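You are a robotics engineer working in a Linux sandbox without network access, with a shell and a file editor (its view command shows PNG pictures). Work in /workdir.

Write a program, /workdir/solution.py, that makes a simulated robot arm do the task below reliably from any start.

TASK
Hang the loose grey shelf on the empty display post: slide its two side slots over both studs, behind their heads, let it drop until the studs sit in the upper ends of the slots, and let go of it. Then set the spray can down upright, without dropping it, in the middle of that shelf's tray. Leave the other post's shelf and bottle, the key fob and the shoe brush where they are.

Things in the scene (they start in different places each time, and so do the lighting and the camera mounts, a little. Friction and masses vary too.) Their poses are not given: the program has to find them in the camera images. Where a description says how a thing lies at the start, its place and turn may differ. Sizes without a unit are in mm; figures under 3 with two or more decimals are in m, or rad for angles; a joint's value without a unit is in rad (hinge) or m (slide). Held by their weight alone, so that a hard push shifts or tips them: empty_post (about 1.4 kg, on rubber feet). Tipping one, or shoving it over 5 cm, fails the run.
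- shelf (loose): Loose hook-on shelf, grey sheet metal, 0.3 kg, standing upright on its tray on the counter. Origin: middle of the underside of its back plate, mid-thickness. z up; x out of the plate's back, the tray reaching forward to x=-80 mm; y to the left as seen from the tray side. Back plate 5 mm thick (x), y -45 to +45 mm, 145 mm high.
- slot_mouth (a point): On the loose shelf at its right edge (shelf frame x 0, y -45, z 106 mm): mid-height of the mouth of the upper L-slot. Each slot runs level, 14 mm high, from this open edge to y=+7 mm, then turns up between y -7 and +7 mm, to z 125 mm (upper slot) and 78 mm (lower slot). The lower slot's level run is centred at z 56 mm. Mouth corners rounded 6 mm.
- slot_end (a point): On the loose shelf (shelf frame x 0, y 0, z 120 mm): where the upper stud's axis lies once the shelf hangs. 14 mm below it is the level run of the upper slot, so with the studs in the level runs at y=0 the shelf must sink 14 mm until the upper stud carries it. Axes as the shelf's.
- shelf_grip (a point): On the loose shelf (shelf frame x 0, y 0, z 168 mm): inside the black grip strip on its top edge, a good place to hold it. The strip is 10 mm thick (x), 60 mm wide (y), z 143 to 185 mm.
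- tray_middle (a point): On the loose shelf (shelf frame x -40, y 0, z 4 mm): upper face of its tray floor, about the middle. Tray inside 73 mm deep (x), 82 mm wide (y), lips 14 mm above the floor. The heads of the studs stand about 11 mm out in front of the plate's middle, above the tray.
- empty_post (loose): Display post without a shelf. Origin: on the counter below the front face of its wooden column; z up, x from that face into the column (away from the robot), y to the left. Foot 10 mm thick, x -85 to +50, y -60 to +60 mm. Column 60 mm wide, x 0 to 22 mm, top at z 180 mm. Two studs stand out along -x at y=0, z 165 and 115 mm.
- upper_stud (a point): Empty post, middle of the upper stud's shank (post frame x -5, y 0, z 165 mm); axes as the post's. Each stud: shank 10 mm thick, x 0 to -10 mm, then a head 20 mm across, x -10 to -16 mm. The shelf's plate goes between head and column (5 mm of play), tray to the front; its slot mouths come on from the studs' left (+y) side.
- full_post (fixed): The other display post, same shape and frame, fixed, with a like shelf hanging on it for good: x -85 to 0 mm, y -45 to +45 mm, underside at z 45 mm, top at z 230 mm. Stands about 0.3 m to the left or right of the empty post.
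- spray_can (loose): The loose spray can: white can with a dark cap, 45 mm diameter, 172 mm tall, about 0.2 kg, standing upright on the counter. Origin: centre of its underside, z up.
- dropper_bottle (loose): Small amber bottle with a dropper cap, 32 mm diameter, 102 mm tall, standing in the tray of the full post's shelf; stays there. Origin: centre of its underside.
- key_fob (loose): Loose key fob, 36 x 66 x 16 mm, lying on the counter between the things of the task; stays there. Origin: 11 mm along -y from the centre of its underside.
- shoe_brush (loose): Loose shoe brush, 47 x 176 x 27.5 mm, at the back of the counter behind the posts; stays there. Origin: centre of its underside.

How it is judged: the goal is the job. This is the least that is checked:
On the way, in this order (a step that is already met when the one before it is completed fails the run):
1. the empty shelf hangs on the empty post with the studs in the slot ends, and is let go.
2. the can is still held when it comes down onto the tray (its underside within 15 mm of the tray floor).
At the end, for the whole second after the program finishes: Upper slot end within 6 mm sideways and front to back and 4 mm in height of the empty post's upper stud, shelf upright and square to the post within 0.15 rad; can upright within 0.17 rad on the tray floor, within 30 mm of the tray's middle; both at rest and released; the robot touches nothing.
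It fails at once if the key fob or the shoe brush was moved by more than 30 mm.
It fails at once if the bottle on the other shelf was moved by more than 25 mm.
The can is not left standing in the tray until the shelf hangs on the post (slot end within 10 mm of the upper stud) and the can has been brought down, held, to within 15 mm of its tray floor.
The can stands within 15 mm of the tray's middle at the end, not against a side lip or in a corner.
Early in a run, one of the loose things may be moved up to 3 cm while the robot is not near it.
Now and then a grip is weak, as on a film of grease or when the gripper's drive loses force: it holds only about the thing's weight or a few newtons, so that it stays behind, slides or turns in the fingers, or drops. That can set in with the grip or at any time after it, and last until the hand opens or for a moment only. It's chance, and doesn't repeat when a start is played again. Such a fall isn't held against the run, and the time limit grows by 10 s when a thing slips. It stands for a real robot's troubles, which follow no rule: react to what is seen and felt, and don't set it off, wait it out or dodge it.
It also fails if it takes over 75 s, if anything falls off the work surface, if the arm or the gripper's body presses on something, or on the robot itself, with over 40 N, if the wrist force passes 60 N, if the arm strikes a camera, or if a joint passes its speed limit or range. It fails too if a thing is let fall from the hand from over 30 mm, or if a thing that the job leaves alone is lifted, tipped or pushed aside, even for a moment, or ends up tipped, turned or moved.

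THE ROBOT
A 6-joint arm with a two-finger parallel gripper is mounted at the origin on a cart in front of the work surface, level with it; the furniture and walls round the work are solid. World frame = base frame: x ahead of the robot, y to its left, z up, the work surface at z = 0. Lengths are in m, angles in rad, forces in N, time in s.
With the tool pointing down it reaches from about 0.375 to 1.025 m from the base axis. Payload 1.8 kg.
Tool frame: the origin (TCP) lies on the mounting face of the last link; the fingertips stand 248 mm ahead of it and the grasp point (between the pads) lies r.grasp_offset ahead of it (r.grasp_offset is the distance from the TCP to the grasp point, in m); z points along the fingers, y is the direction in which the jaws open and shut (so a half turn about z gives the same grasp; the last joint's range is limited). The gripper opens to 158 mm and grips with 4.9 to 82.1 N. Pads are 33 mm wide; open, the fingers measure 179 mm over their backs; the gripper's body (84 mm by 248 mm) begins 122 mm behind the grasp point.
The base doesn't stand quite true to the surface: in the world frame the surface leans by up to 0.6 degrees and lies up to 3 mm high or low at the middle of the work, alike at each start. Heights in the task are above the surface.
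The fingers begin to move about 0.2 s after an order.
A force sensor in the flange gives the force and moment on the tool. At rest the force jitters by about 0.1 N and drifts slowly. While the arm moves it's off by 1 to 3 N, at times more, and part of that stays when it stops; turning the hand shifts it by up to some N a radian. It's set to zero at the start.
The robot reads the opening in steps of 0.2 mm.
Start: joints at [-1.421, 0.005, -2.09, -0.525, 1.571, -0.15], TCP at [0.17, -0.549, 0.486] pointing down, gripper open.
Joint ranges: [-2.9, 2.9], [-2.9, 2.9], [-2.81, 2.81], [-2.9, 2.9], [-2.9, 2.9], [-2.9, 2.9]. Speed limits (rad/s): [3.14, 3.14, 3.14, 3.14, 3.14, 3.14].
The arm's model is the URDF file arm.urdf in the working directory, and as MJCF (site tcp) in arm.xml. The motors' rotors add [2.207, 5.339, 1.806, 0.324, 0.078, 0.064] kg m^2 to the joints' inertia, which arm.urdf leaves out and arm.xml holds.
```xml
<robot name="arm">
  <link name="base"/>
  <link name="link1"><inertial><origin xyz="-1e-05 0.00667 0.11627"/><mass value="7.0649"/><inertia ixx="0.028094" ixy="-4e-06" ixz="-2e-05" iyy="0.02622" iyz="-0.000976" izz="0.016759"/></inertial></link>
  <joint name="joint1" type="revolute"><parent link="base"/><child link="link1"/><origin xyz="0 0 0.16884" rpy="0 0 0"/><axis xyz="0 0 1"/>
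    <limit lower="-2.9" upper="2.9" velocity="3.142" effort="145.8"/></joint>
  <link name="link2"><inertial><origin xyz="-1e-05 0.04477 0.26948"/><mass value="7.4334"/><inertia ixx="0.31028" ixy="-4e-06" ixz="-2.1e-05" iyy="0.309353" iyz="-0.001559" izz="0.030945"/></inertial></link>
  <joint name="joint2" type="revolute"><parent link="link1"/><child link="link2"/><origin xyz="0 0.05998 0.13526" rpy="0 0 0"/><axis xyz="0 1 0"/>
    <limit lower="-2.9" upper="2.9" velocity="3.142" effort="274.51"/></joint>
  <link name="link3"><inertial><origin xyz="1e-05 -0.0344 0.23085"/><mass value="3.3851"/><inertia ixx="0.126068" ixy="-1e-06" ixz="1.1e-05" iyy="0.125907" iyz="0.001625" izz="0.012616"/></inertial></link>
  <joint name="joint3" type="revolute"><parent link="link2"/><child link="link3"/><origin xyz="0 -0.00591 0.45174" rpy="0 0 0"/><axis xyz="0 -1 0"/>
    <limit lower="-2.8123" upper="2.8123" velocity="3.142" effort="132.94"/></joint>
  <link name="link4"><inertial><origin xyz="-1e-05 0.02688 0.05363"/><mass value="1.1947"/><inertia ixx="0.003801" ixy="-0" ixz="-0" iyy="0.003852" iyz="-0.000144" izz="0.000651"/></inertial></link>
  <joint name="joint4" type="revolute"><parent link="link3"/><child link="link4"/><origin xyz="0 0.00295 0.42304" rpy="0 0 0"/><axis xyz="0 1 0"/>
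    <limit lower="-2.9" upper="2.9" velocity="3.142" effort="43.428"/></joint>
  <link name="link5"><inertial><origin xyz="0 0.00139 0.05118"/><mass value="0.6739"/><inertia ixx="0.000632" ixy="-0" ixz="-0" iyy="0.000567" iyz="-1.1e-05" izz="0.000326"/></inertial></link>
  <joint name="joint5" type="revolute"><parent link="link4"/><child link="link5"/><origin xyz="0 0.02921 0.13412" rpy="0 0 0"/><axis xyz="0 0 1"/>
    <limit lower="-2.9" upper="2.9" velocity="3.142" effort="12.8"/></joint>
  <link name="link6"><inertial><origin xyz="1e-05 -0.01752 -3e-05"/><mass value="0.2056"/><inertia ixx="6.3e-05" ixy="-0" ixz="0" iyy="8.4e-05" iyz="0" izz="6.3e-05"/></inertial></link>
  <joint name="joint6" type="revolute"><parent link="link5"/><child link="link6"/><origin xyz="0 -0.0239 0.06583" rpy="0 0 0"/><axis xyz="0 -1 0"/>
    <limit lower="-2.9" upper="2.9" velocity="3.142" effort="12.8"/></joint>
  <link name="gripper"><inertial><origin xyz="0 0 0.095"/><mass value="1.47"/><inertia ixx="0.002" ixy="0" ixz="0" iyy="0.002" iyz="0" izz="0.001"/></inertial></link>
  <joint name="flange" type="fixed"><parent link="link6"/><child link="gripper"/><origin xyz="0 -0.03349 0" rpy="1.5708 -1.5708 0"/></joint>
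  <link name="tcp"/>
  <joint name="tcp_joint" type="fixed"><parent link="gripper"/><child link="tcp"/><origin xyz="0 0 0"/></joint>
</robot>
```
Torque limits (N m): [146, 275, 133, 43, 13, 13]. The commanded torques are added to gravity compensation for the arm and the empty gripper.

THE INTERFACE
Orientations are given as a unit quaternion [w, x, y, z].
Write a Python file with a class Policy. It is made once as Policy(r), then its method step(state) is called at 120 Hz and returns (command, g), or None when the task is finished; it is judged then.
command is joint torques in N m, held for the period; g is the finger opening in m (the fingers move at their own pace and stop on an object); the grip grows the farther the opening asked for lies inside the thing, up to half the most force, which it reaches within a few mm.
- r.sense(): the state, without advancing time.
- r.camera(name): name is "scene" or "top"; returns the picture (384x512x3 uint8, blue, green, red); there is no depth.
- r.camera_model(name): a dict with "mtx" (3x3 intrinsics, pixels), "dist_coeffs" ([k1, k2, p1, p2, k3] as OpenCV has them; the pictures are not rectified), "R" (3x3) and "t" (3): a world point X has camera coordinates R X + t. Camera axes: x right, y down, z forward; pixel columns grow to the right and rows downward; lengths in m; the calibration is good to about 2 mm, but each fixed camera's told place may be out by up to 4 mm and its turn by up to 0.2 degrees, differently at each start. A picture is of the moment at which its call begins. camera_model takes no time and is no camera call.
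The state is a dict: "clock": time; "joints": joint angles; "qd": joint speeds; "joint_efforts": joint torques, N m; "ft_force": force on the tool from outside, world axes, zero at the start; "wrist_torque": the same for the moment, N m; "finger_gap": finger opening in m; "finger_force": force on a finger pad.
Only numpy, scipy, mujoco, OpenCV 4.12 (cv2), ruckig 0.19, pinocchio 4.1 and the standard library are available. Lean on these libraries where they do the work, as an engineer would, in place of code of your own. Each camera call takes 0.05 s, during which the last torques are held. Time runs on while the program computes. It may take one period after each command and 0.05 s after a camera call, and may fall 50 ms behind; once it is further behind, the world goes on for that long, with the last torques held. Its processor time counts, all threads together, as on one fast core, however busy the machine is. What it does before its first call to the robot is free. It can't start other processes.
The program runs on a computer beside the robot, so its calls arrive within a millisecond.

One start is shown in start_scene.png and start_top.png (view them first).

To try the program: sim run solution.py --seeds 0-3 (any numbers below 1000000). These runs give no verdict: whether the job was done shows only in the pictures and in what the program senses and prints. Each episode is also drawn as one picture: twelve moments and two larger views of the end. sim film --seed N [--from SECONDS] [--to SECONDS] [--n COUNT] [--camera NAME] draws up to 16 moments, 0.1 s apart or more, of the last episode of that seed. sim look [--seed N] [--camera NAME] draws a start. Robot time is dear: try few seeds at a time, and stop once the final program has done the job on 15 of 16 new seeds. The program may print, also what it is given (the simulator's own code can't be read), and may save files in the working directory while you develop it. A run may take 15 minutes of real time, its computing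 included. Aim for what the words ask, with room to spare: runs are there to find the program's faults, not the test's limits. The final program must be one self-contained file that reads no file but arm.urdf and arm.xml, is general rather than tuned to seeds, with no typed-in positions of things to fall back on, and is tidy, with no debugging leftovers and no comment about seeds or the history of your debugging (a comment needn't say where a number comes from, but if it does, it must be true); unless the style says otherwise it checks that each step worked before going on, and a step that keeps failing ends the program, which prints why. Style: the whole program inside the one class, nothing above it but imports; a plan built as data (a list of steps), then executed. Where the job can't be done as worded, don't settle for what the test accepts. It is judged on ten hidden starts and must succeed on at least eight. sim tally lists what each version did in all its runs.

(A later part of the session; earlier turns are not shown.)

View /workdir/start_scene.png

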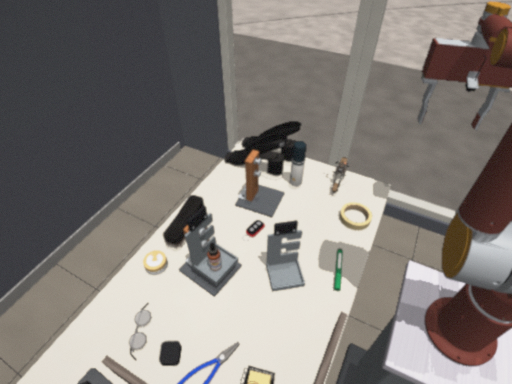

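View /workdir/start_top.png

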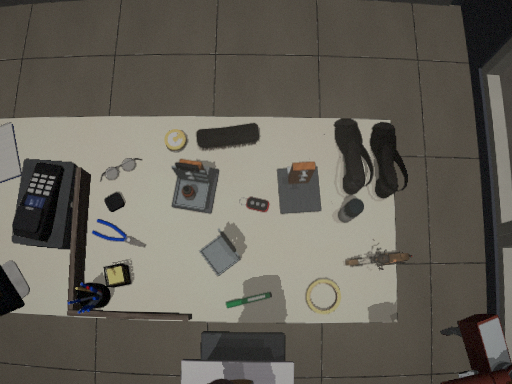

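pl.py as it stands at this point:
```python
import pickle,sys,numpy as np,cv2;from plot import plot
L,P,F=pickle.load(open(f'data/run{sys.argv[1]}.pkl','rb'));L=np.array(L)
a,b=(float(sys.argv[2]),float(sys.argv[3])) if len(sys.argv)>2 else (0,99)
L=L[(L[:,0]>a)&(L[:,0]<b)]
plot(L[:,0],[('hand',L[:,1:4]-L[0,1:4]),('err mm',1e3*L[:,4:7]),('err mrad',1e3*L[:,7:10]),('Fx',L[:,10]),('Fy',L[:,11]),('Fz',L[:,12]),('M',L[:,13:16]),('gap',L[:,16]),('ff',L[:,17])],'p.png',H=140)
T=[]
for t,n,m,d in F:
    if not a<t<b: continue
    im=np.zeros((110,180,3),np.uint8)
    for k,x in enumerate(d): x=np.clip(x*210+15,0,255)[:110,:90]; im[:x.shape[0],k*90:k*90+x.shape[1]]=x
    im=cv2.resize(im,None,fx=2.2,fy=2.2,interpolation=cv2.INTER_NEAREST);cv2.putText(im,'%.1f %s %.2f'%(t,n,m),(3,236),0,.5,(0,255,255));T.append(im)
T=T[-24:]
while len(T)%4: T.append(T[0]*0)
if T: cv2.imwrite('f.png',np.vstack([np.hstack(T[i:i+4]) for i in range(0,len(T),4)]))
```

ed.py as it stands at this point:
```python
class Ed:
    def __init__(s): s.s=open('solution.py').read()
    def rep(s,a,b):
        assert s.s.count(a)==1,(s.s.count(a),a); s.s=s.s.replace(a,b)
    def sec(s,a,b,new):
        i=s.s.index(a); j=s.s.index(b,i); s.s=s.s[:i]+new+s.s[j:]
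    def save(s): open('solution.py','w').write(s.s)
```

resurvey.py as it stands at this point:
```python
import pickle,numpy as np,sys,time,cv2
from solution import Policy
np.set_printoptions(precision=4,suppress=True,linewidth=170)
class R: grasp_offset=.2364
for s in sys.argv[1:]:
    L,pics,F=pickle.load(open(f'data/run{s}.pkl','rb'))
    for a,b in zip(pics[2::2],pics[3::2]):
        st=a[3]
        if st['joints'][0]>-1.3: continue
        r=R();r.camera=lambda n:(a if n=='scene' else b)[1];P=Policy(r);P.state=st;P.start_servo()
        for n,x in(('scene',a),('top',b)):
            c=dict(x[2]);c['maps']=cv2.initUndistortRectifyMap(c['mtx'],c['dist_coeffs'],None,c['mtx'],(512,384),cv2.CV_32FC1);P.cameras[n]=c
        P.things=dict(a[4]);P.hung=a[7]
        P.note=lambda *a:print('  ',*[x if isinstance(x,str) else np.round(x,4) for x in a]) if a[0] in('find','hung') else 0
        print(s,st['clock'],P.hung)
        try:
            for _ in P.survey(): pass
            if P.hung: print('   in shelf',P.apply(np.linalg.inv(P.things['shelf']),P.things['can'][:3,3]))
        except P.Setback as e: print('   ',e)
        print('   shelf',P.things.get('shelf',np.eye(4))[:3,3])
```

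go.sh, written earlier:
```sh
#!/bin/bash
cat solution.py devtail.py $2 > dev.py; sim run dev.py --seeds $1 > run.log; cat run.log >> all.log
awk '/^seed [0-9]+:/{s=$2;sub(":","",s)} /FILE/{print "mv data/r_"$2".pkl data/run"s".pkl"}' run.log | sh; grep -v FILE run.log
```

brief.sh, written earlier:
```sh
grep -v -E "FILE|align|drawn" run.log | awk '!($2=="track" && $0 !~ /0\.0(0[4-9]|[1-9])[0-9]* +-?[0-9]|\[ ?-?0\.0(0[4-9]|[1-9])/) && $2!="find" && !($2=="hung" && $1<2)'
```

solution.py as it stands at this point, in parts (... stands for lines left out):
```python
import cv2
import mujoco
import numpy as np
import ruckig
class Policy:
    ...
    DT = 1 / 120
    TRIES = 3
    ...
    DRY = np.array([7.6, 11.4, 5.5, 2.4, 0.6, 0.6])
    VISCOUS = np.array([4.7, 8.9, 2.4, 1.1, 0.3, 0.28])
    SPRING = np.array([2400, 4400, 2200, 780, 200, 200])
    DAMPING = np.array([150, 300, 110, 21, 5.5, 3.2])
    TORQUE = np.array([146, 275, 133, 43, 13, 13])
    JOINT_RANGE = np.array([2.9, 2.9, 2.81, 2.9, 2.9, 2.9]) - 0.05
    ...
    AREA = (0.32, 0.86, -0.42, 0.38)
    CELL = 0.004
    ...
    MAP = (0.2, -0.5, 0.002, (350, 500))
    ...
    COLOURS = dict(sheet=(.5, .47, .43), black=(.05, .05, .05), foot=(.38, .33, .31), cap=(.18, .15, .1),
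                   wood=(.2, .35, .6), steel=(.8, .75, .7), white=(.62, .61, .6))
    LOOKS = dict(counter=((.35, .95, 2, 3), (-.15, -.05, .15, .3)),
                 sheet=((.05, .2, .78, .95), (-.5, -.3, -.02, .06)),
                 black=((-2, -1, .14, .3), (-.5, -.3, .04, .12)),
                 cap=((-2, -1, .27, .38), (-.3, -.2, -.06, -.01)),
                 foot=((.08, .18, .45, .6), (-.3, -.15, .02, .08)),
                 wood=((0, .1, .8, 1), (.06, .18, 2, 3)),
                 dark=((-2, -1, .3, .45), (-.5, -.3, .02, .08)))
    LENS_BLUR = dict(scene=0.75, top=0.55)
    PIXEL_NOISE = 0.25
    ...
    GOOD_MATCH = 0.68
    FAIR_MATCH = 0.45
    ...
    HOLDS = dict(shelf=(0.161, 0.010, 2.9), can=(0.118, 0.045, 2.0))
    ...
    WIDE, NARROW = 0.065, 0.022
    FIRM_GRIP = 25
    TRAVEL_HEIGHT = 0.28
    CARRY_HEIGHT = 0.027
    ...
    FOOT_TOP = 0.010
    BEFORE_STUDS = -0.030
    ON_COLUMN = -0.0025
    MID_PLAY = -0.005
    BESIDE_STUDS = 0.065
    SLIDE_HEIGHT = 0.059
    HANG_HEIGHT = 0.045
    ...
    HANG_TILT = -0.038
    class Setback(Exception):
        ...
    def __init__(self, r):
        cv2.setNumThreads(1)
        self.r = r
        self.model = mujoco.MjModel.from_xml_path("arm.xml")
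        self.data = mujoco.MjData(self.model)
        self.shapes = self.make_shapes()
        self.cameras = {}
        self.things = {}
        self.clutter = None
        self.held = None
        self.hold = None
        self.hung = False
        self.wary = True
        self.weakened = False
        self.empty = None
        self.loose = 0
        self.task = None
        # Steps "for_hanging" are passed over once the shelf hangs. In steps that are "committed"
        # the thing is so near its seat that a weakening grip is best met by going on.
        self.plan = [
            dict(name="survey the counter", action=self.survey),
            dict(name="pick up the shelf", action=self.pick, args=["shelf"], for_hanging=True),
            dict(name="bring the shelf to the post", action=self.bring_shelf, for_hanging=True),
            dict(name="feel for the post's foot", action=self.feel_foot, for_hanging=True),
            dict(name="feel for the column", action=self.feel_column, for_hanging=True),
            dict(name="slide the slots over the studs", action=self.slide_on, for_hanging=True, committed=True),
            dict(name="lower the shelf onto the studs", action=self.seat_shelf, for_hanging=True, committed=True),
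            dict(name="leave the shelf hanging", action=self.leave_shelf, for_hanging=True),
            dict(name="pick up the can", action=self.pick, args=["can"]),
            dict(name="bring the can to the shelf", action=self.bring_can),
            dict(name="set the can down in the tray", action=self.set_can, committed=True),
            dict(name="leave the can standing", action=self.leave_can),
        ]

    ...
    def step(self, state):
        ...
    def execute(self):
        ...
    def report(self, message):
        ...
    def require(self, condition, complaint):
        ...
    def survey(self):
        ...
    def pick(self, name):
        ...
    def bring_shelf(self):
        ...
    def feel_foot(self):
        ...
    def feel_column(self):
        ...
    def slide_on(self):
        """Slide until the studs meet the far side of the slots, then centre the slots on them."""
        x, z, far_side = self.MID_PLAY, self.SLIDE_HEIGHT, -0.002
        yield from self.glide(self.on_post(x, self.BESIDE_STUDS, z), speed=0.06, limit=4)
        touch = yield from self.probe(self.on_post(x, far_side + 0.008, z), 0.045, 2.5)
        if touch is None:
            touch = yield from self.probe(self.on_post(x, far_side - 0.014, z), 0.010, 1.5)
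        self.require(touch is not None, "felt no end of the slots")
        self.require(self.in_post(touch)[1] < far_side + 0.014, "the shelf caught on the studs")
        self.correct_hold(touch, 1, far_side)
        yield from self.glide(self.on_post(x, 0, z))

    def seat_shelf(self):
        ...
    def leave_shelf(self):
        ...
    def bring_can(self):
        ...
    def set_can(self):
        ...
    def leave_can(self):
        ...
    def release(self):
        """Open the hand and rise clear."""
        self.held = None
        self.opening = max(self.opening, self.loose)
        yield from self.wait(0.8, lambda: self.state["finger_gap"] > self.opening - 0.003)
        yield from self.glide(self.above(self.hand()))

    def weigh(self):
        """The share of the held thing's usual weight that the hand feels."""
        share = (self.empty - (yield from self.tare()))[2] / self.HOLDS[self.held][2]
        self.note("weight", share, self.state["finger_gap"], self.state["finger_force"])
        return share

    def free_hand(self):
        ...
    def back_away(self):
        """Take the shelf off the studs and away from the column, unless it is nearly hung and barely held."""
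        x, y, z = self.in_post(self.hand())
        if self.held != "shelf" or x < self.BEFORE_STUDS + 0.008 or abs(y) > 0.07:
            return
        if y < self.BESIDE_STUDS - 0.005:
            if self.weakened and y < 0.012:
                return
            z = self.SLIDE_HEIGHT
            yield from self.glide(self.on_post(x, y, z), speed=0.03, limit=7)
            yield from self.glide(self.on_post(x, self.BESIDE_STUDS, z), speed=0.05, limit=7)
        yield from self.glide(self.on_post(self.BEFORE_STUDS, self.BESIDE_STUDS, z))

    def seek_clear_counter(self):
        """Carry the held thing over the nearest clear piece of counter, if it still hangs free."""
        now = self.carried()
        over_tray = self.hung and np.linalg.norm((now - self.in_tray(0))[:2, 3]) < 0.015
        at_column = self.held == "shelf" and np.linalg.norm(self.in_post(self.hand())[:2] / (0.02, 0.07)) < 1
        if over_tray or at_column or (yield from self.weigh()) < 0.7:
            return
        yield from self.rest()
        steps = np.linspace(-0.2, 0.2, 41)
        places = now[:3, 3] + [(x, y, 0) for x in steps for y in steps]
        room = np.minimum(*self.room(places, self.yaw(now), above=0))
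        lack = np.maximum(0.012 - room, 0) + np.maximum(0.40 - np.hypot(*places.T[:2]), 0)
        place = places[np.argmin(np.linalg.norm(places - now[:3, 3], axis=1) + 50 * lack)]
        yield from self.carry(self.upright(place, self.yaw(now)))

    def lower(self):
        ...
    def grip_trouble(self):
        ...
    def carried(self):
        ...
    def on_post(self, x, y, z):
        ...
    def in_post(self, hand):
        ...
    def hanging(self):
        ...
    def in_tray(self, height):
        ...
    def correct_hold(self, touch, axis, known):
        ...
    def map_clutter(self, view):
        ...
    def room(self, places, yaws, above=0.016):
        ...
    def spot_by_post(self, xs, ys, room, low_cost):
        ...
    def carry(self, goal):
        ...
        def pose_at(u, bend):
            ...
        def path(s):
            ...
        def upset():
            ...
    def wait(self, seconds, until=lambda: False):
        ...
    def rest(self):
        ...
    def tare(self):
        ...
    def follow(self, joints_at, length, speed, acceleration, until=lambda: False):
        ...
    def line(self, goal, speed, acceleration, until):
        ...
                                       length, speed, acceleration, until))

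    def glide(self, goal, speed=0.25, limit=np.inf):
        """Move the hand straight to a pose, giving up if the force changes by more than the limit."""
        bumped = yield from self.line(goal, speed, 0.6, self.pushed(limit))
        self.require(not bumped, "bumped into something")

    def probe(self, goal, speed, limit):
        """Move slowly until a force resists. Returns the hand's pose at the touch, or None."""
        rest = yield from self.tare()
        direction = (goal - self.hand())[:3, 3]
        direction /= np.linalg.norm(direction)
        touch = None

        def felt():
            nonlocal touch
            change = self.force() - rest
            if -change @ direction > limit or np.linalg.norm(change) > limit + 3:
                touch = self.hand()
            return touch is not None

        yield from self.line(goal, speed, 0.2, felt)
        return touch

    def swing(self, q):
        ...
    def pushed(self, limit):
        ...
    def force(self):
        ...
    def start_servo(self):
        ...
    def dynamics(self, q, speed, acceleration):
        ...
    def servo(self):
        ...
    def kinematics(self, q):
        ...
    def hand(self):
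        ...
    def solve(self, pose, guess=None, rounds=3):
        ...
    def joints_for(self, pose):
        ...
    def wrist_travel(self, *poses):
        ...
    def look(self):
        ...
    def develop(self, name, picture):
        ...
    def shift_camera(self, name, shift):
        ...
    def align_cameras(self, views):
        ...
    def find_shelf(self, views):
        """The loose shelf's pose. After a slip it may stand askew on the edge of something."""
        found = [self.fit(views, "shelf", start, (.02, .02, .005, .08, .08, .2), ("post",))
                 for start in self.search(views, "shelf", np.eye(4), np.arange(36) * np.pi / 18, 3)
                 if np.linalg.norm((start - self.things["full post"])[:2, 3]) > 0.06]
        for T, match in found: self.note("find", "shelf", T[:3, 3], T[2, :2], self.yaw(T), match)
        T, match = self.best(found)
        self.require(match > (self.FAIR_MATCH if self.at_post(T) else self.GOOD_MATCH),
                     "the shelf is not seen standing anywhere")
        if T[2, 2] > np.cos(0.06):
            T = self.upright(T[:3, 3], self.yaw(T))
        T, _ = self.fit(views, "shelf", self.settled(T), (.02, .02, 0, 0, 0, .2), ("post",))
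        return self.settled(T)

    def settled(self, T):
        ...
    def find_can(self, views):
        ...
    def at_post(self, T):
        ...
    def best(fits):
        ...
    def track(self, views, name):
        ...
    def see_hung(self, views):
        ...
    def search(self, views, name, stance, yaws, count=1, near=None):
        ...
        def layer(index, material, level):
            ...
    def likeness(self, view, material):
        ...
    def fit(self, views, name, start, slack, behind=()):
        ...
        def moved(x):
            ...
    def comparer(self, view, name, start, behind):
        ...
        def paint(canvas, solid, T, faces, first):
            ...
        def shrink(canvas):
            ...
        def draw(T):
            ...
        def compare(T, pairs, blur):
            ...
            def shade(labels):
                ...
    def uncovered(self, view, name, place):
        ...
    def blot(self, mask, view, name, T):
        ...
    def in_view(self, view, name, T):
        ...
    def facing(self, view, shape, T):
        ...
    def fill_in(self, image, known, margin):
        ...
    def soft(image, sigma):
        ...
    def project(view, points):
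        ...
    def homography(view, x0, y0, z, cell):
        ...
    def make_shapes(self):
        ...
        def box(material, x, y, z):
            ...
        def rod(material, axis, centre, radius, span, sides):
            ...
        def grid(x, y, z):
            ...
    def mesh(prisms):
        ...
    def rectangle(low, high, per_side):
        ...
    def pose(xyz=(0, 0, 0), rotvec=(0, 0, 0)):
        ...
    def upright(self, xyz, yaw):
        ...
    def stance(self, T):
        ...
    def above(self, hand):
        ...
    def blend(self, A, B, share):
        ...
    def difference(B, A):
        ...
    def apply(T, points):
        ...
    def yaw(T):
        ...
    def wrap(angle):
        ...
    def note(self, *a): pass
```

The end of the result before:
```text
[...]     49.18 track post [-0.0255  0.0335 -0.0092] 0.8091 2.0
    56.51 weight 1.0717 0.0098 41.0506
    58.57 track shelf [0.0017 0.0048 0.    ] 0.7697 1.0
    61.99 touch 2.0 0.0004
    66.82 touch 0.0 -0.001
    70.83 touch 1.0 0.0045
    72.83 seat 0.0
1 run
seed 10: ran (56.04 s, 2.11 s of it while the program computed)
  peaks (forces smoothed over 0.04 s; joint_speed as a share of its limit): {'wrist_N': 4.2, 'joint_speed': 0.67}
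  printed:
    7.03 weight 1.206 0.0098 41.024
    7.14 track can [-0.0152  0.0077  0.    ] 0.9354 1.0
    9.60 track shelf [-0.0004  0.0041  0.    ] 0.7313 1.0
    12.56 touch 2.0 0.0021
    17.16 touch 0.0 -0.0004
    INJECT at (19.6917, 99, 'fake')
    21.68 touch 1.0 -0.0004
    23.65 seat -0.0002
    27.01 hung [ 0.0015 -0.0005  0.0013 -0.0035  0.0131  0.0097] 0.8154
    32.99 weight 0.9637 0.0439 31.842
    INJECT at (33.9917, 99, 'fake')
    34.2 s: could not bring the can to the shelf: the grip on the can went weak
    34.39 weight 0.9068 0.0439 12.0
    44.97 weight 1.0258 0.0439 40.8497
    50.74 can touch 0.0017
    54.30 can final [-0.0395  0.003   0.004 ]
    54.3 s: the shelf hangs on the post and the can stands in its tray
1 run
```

```bash
cd /workdir; grep -E "find shelf|spot|carry|track shelf" run.log | head -0; tail -120 all.log | grep -E "^ +(2[3-9]|3[0-9]|4[0-9])\.[0-9]+ (find shelf|spot|carry|track shelf)" | head -14; python pl.py 9 39.5 47; rm pics/part*; for t in 36 40.7 42.5 42.9 43.5 44 44.6 45.6; do sim film --seed 9 --from $t --to $t --n 1; done >l; python -c "
import cv2,numpy as np
I=[cv2.imread(l.split()[1]) for l in open('l')]
T=[cv2.convertScaleAbs(cv2.resize(i[150:290,230:330],None,fx=3.8,fy=3.8,interpolation=cv2.INTER_CUBIC),alpha=1.5) for k,i in enumerate(I)]
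cv2.imwrite('z1.png',np.vstack([np.hstack(T[i:i+4]) for i in (0,4)]))
import pickle
np.set_printoptions(precision=4,suppress=True)
L,P,F=pickle.load(open(f'data/run9.pkl','rb'));L=np.array(L);T=np.linalg.inv(P[6][4]['post']);L=L[(L[:,0]>40.3)&(L[:,0]<46)]
print(np.c_[L[:,0],L[:,1:4]@T[:3,:3].T+T[:3,3],L[:,10:13]@T[:3,:3].T][::18])"
```

View /workdir/z1.png

```text
    23.94 find shelf [ 0.6369 -0.0314  0.002 ] [0.0311 0.0299] -2.9832 -0.1907
    23.94 find shelf [ 0.6441 -0.0508 -0.0027] [-0.0131 -0.151 ] 0.1015 0.5821
    26.42 track shelf [ 0.0022 -0.0016  0.0144] 0.5162 1.0
    29.25 track shelf [ 0.0021 -0.0038 -0.036 ] 0.5229 1.0
    31.29 track shelf [ 0.0028 -0.0044  0.    ] 0.4174 1.0
    31.29 spot [-0.08    0.0186  0.027 ] 0.046 0.022
    31.29 carry 0.0144 0.0 0.0 -0.0133
    33.41 track shelf [ 0.0026 -0.0012  0.    ] 0.7775 1.0
    33.41 spot [-0.05   0.01   0.027] 0.0168 0.03
    33.41 carry 0.0168 0.022 0.0 -0.0003
    36.70 carry 0.0144 0.0 0.0 -0.0003
    45.03 carry 0.0188 0.0 0.0 0.0
    49.18 find shelf [ 0.5873 -0.0082 -0.002 ] [-0.003  -0.0067] -1.2044 0.7877
    33.10 spot [-0.06   -0.0929  0.027 ] 0.0252 0.0156
[[ 40.3083  -0.0056   0.065    0.1907  -0.5091  -1.1968  -0.8881]
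 [ 40.4583  -0.0045   0.065    0.1906  -0.8773  -1.0809  -1.0303]
 [ 40.6083  -0.0036   0.0649   0.1904  -1.7503  -1.1653  -0.6067]
 [ 40.7583  -0.0036   0.0649   0.1902  -0.6412  -1.1301  -1.6024]
 [ 40.9083  -0.0057   0.066    0.1906  -0.6254  -0.3468  -1.7284]
 [ 41.0583  -0.0062   0.0652   0.1905  -0.3225  -1.2976  -1.5384]
 [ 41.2083  -0.0066   0.0654   0.1942  -0.3961  -0.7726  -2.1067]
 [ 41.3583  -0.0058   0.0652   0.204    0.2973  -1.0364  -1.5068]
 [ 41.5083  -0.0063   0.0653   0.2124   0.1929  -0.8706  -1.8975]
 [ 41.6583  -0.0058   0.0652   0.2211  -0.1693  -1.0963  -0.8704]
 [ 41.8083  -0.0062   0.0652   0.2227  -0.1227  -0.8491  -1.6807]
 [ 41.9583  -0.0061   0.0651   0.2228   0.002   -1.3676  -1.3146]
 [ 42.1083  -0.0063   0.0652   0.2225  -0.1136  -0.4067  -1.7807]
 [ 42.2583  -0.0062   0.0632   0.223   -0.2708  -0.6062  -1.3893]
 [ 42.4083  -0.006    0.0583   0.223   -0.3794  -0.4396  -1.5322]
 [ 42.5583  -0.0062   0.0517   0.2228  -0.2934  -0.208   -1.3215]
 [ 42.7083  -0.0062   0.0459   0.2224   0.3949   0.3131  -2.6683]
 [ 42.8583  -0.007    0.0405   0.2208   0.7821   1.5493  -5.8448]
 [ 43.0083  -0.0077   0.038    0.2205   0.7672  -0.7777  -9.2008]
 [ 43.1583  -0.0093   0.0384   0.2205   2.3069  -2.1167 -11.8683]
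 [ 43.3083  -0.0098   0.0387   0.2206   1.3006  -1.4129 -12.4539]
 [ 43.4583  -0.0104   0.0409   0.2204  -0.2737  -3.0687 -12.4906]
 [ 43.6083  -0.0101   0.0494   0.2205   0.2314  -1.913  -12.5718]
 [ 43.7583  -0.0102   0.0569   0.2205  -0.0408  -3.0484 -12.4945]
 [ 43.9083  -0.01     0.0643   0.2206  -0.3831  -0.9208 -13.1138]
 [ 44.0583  -0.0097   0.0661   0.2207  -0.0012  -1.1701 -13.3446]
 [ 44.2083  -0.0109   0.0663   0.2207   1.8777  -1.8193 -14.0487]
 [ 44.3583  -0.0193   0.0666   0.2207   1.1938  -0.8429 -14.6209]
 [ 44.5083  -0.0295   0.0662   0.2206  -0.4164  -1.5459 -13.7054]
 [ 44.6583  -0.0328   0.0662   0.2206   0.1956  -0.8412 -14.6091]
 [ 44.8083  -0.0328   0.0662   0.2206   0.636   -1.2508 -14.6791]
 [ 44.9583  -0.0327   0.0662   0.2206   0.768   -0.8727 -14.6132]
 [ 45.1083  -0.0328   0.0663   0.2207   1.4704  -1.1361 -15.2076]
 [ 45.2583  -0.0337   0.0665   0.2204   1.5193  -1.7187 -12.8185]
 [ 45.4083  -0.0339   0.0667   0.2204   1.1786  -1.5997 -12.2778]
 [ 45.5583  -0.0338   0.0691   0.2201  -1.4364  -4.7179 -11.3517]
 [ 45.7083  -0.0275   0.0818   0.2236  -4.5467   2.8058   0.9422]
 [ 45.8583  -0.0284   0.0802   0.2221  -3.6775  -0.241   -2.949 ]]
```

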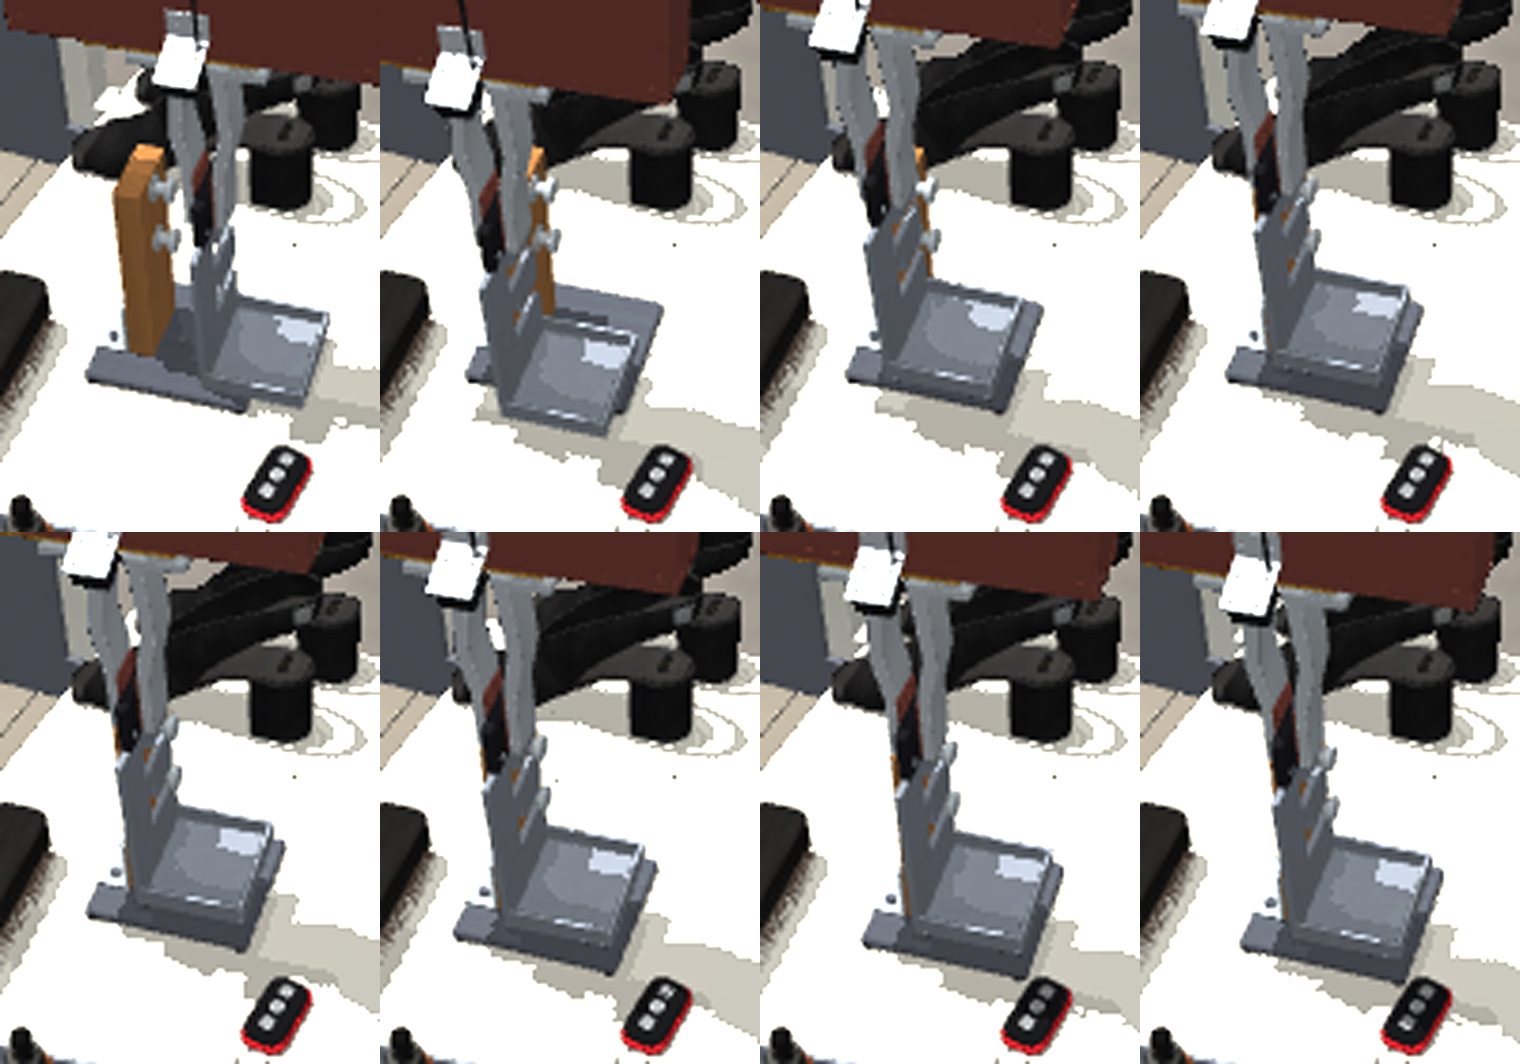

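```bash
cd /workdir; python - <<'E'
from ed import Ed
e=Ed()
e.sec("        touch = yield from self.probe(self.on_post(x, far_side + 0.008, z)","        if touch is None:",'''        self.swinging = yield from self.tare()
        touch = yield from self.slide(far_side + 0.008)
''')
e.rep("        self.loose = 0\n","        self.swinging = None\n        self.loose = 0\n")
e.rep('''    def weigh(self):''','''    def slide(self, y):
        """Slide the shelf along the studs, giving way where they rub. Returns where it is blocked, or None."""
        given = np.zeros(3)
        for _ in range(2 * self.TRIES):
            goal = self.on_post(self.MID_PLAY, y, self.SLIDE_HEIGHT)
            touch = yield from self.probe(goal, 0.04, 2.5, 6 if self.weakened else 3.5, self.swinging)
            if touch is None or self.weakened:
                break
            shift = yield from self.give_way()
            given += shift
            self.note("gave", self.in_post(touch), shift)
            self.hold = self.pose(shift) @ self.hold
            if np.linalg.norm(shift) < 0.0005 or np.linalg.norm(given) > 0.008:
                break
        return touch

    def give_way(self):
        """Let the studs push the shelf up, down, in or out until they no longer press. Returns the shift."""
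        axes, start, shift = self.things["post"][:3, :3], self.kinematics(self.q)[0], np.zeros(3)
        speed = np.zeros(3)
        for tick in range(round(1.2 / self.DT)):
            press = (self.force() - self.swinging) @ axes * (1, 0, 1)
            press -= np.clip(press, -0.9, 0.9)
            if tick > 20 and not press.any() or np.linalg.norm(shift) > 0.005:
                break
            speed += 0.2 * (np.clip(0.003 * press + 0.002 * np.sign(press), -0.01, 0.01) - speed)
            shift += speed * self.DT
            self.q = self.solve(self.pose(axes @ shift) @ start)
            yield from self.wait(self.DT)
        return shift

    def weigh(self):''')
e.rep('''            yield from self.glide(self.on_post(x, y, z), speed=0.03, limit=7)
            yield from self.glide(self.on_post(x, self.BESIDE_STUDS, z), speed=0.05, limit=7)
        yield from self.glide(self.on_post(self.BEFORE_STUDS, self.BESIDE_STUDS, z))
''','''            yield from self.glide(self.on_post(x, y + 0.001, z), speed=0.02, limit=6)
            self.require((yield from self.slide(self.BESIDE_STUDS)) is None, "the shelf stuck on the studs")
        yield from self.glide(self.on_post(self.BEFORE_STUDS, self.BESIDE_STUDS, z), speed=0.05, limit=4)
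''')
e.rep("or (yield from self.weigh()) < 0.7:","or not 0.7 < (yield from self.weigh()) < 1.9:")
e.sec("    def probe(self","        direction = (goal",'''    def probe(self, goal, speed, limit, side_limit=5, rest=None):
        """Move slowly until a force resists or presses sideways. Returns the hand's pose then, or None."""
        if rest is None:
            rest = yield from self.tare()
''')
e.rep("np.linalg.norm(change) > limit + 3","np.linalg.norm(change) > side_limit")
e.rep('''        if T[2, 2] > np.cos(0.06):
''','''        for _ in range(2 if self.at_post(T) else 0):
            T, _ = self.fit(views, "shelf", self.settled(T), (.02, .02, .001, .08, .08, .2), ("post",))
            self.note("find", "shelf again", T[:3, 3], T[2, :2], self.yaw(T), _)
        if T[2, 2] > np.cos(0.06):
''')
e.save()
E
OPENBLAS_NUM_THREADS=1 python resurvey.py 9 | grep -E "shelf"
inj(){ sed "s/@F@/$2/" inj.py > injt.py; ./go.sh $1 injt.py >/dev/null; bash brief.sh | grep -v -E " spot| carry"; }
inj 9 "[('feel_column',3.0,99,'')]"
cat > zoff.py <<'E'

Dev = Policy
class Policy(Dev):
    def correct_hold(s, touch, axis, known):
        return super().correct_hold(touch, axis, known - (0.005 if axis == 2 else 0))
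    def __init__(s, r):
        super().__init__(r)
        def set_can():
            s.t0=s.state['clock']+.25
            yield from s.set_can()
        s.t0=None; s.plan[10]['action']=set_can; s.done=False
    def step(s, st):
        out=super().step(st)
        if s.t0 and not s.held: s.done=True
        if out and s.t0 and not s.done and st['clock']>s.t0: return out[0], .0462
        return out
E
./go.sh 11 zoff.py >/dev/null; bash brief.sh | grep -v -E " spot| carry"
```

```text
   find shelf [ 0.4786  0.1098 -0.0025] [-0.013  -0.0083] -2.9748 0.8394
   shelf [0.4778 0.1098 0.    ]
   find shelf [ 0.6369 -0.0314  0.002 ] [0.0311 0.0299] -2.9832 -0.1907
   find shelf [ 0.6441 -0.0508 -0.0027] [-0.0131 -0.151 ] 0.1015 0.5821
   find shelf again [ 0.6453 -0.0579  0.0074] [-0.0008 -0.201 ] 0.102 0.596
   find shelf again [ 0.6452 -0.0582  0.0074] [-0.0007 -0.2028] 0.0982 0.5948
   shelf [ 0.645  -0.0576  0.0091]
   find shelf [ 0.5873 -0.0082 -0.002 ] [-0.003  -0.0067] -1.2044 0.7877
   find shelf again [ 0.587  -0.008  -0.0007] [-0.0048 -0.0058] -1.2075 0.788
   find shelf again [ 0.5869 -0.008  -0.0007] [-0.0047 -0.0064] -1.2079 0.7879
   shelf [ 0.5875 -0.0085  0.    ]
seed 9: ran (67.05 s, 3.19 s of it while the program computed)
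  peaks (forces smoothed over 0.04 s; joint_speed as a share of its limit): {'wrist_N': 3.14, 'joint_speed': 0.67}
  printed:
    3.29 track shelf [ 0.0096 -0.0217  0.0065] 0.7874 1.0
    7.46 weight 1.0469 0.0098 40.921
    10.76 track shelf [0.0008 0.0067 0.    ] 0.8302 1.0
    14.17 touch 2.0 0.0008
    INJECT at (17.7667, 99, '')
    18.0 s: could not feel for the column: the grip on the shelf went weak
    18.94 weight 0.1098 0.0112 0.2722
    23.72 hung [-0.0032  0.0053 -0.0184  0.0605 -0.0734  0.1936] -0.1198
    31.71 weight 0.9838 0.0098 41.003
    34.09 track can [0.0005 0.0042 0.    ] 0.9133 1.0
    36.91 touch 2.0 0.0006
    41.60 touch 0.0 -0.0012
    46.36 touch 1.0 -0.0016
    48.32 seat -0.0003
    51.38 hung [ 0.0024  0.0003 -0.0033 -0.0048  0.0142  0.0275] 0.5792
    57.08 weight 1.0517 0.0439 40.8305
    62.19 can touch 0.0024
    65.39 can final [-0.0405  0.0016  0.004 ]
    65.4 s: the shelf hangs on the post and the can stands in its tray
1 run
seed 11: stopped at 85.00 s: out of time (85.0 s, 3.17 s of it while the program computed)
  peaks (forces smoothed over 0.04 s; joint_speed as a share of its limit): {'wrist_N': 6.92, 'joint_speed': 0.67}
  printed:
    3.44 track shelf [-0.0154  0.0148  0.0116] 0.8495 2.0
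    7.65 weight 0.971 0.0098 40.9457
    10.68 track shelf [-0.0064 -0.0064  0.    ] 0.6044 1.0
    13.46 touch 2.0 0.0073
    19.19 touch 0.0 0.0049
    22.61 gave [-0.0057  0.0081  0.0585] [ 0.      0.     -0.0017]
    24.43 touch 1.0 -0.0025
    25.61 seat 0.009
    25.6 s: could not lower the shelf onto the studs: the shelf stopped 9 mm too high
    29.11 weight 0.8989 0.0098 41.0501
    36.17 hung [ 0.006  -0.0063 -0.008   0.0479 -0.1258  0.1682] -0.1541
    42.65 weight 1.0977 0.0098 41.0142
    42.76 track shelf [-0.0057 -0.0006  0.    ] 0.7842 1.0
    44.23 track shelf [-0.0052 -0.0008  0.    ] 0.7856 1.0
    47.17 touch 2.0 0.0046
    52.08 touch 0.0 0.0048
    54.82 gave [-0.0063  0.0457  0.0586] [ 0.      0.     -0.0033]
    57.36 touch 1.0 0.0005
    59.46 seat -0.002
    62.87 hung [ 0.0035 -0.0007 -0.0008  0.0131  0.0245  0.0304] 0.6403
    68.94 weight 1.2182 0.0439 41.0375
    76.15 can touch -0.0171
    76.2 s: could not set the can down in the tray: the grip went weak on the way down
    80.4 s: could not survey the counter: the can is not seen standing anywhere
    82.3 s: could not survey the counter: the can is not seen standing anywhere
    84.2 s: could not survey the counter: the can is not seen standing anywhere
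1 run
```

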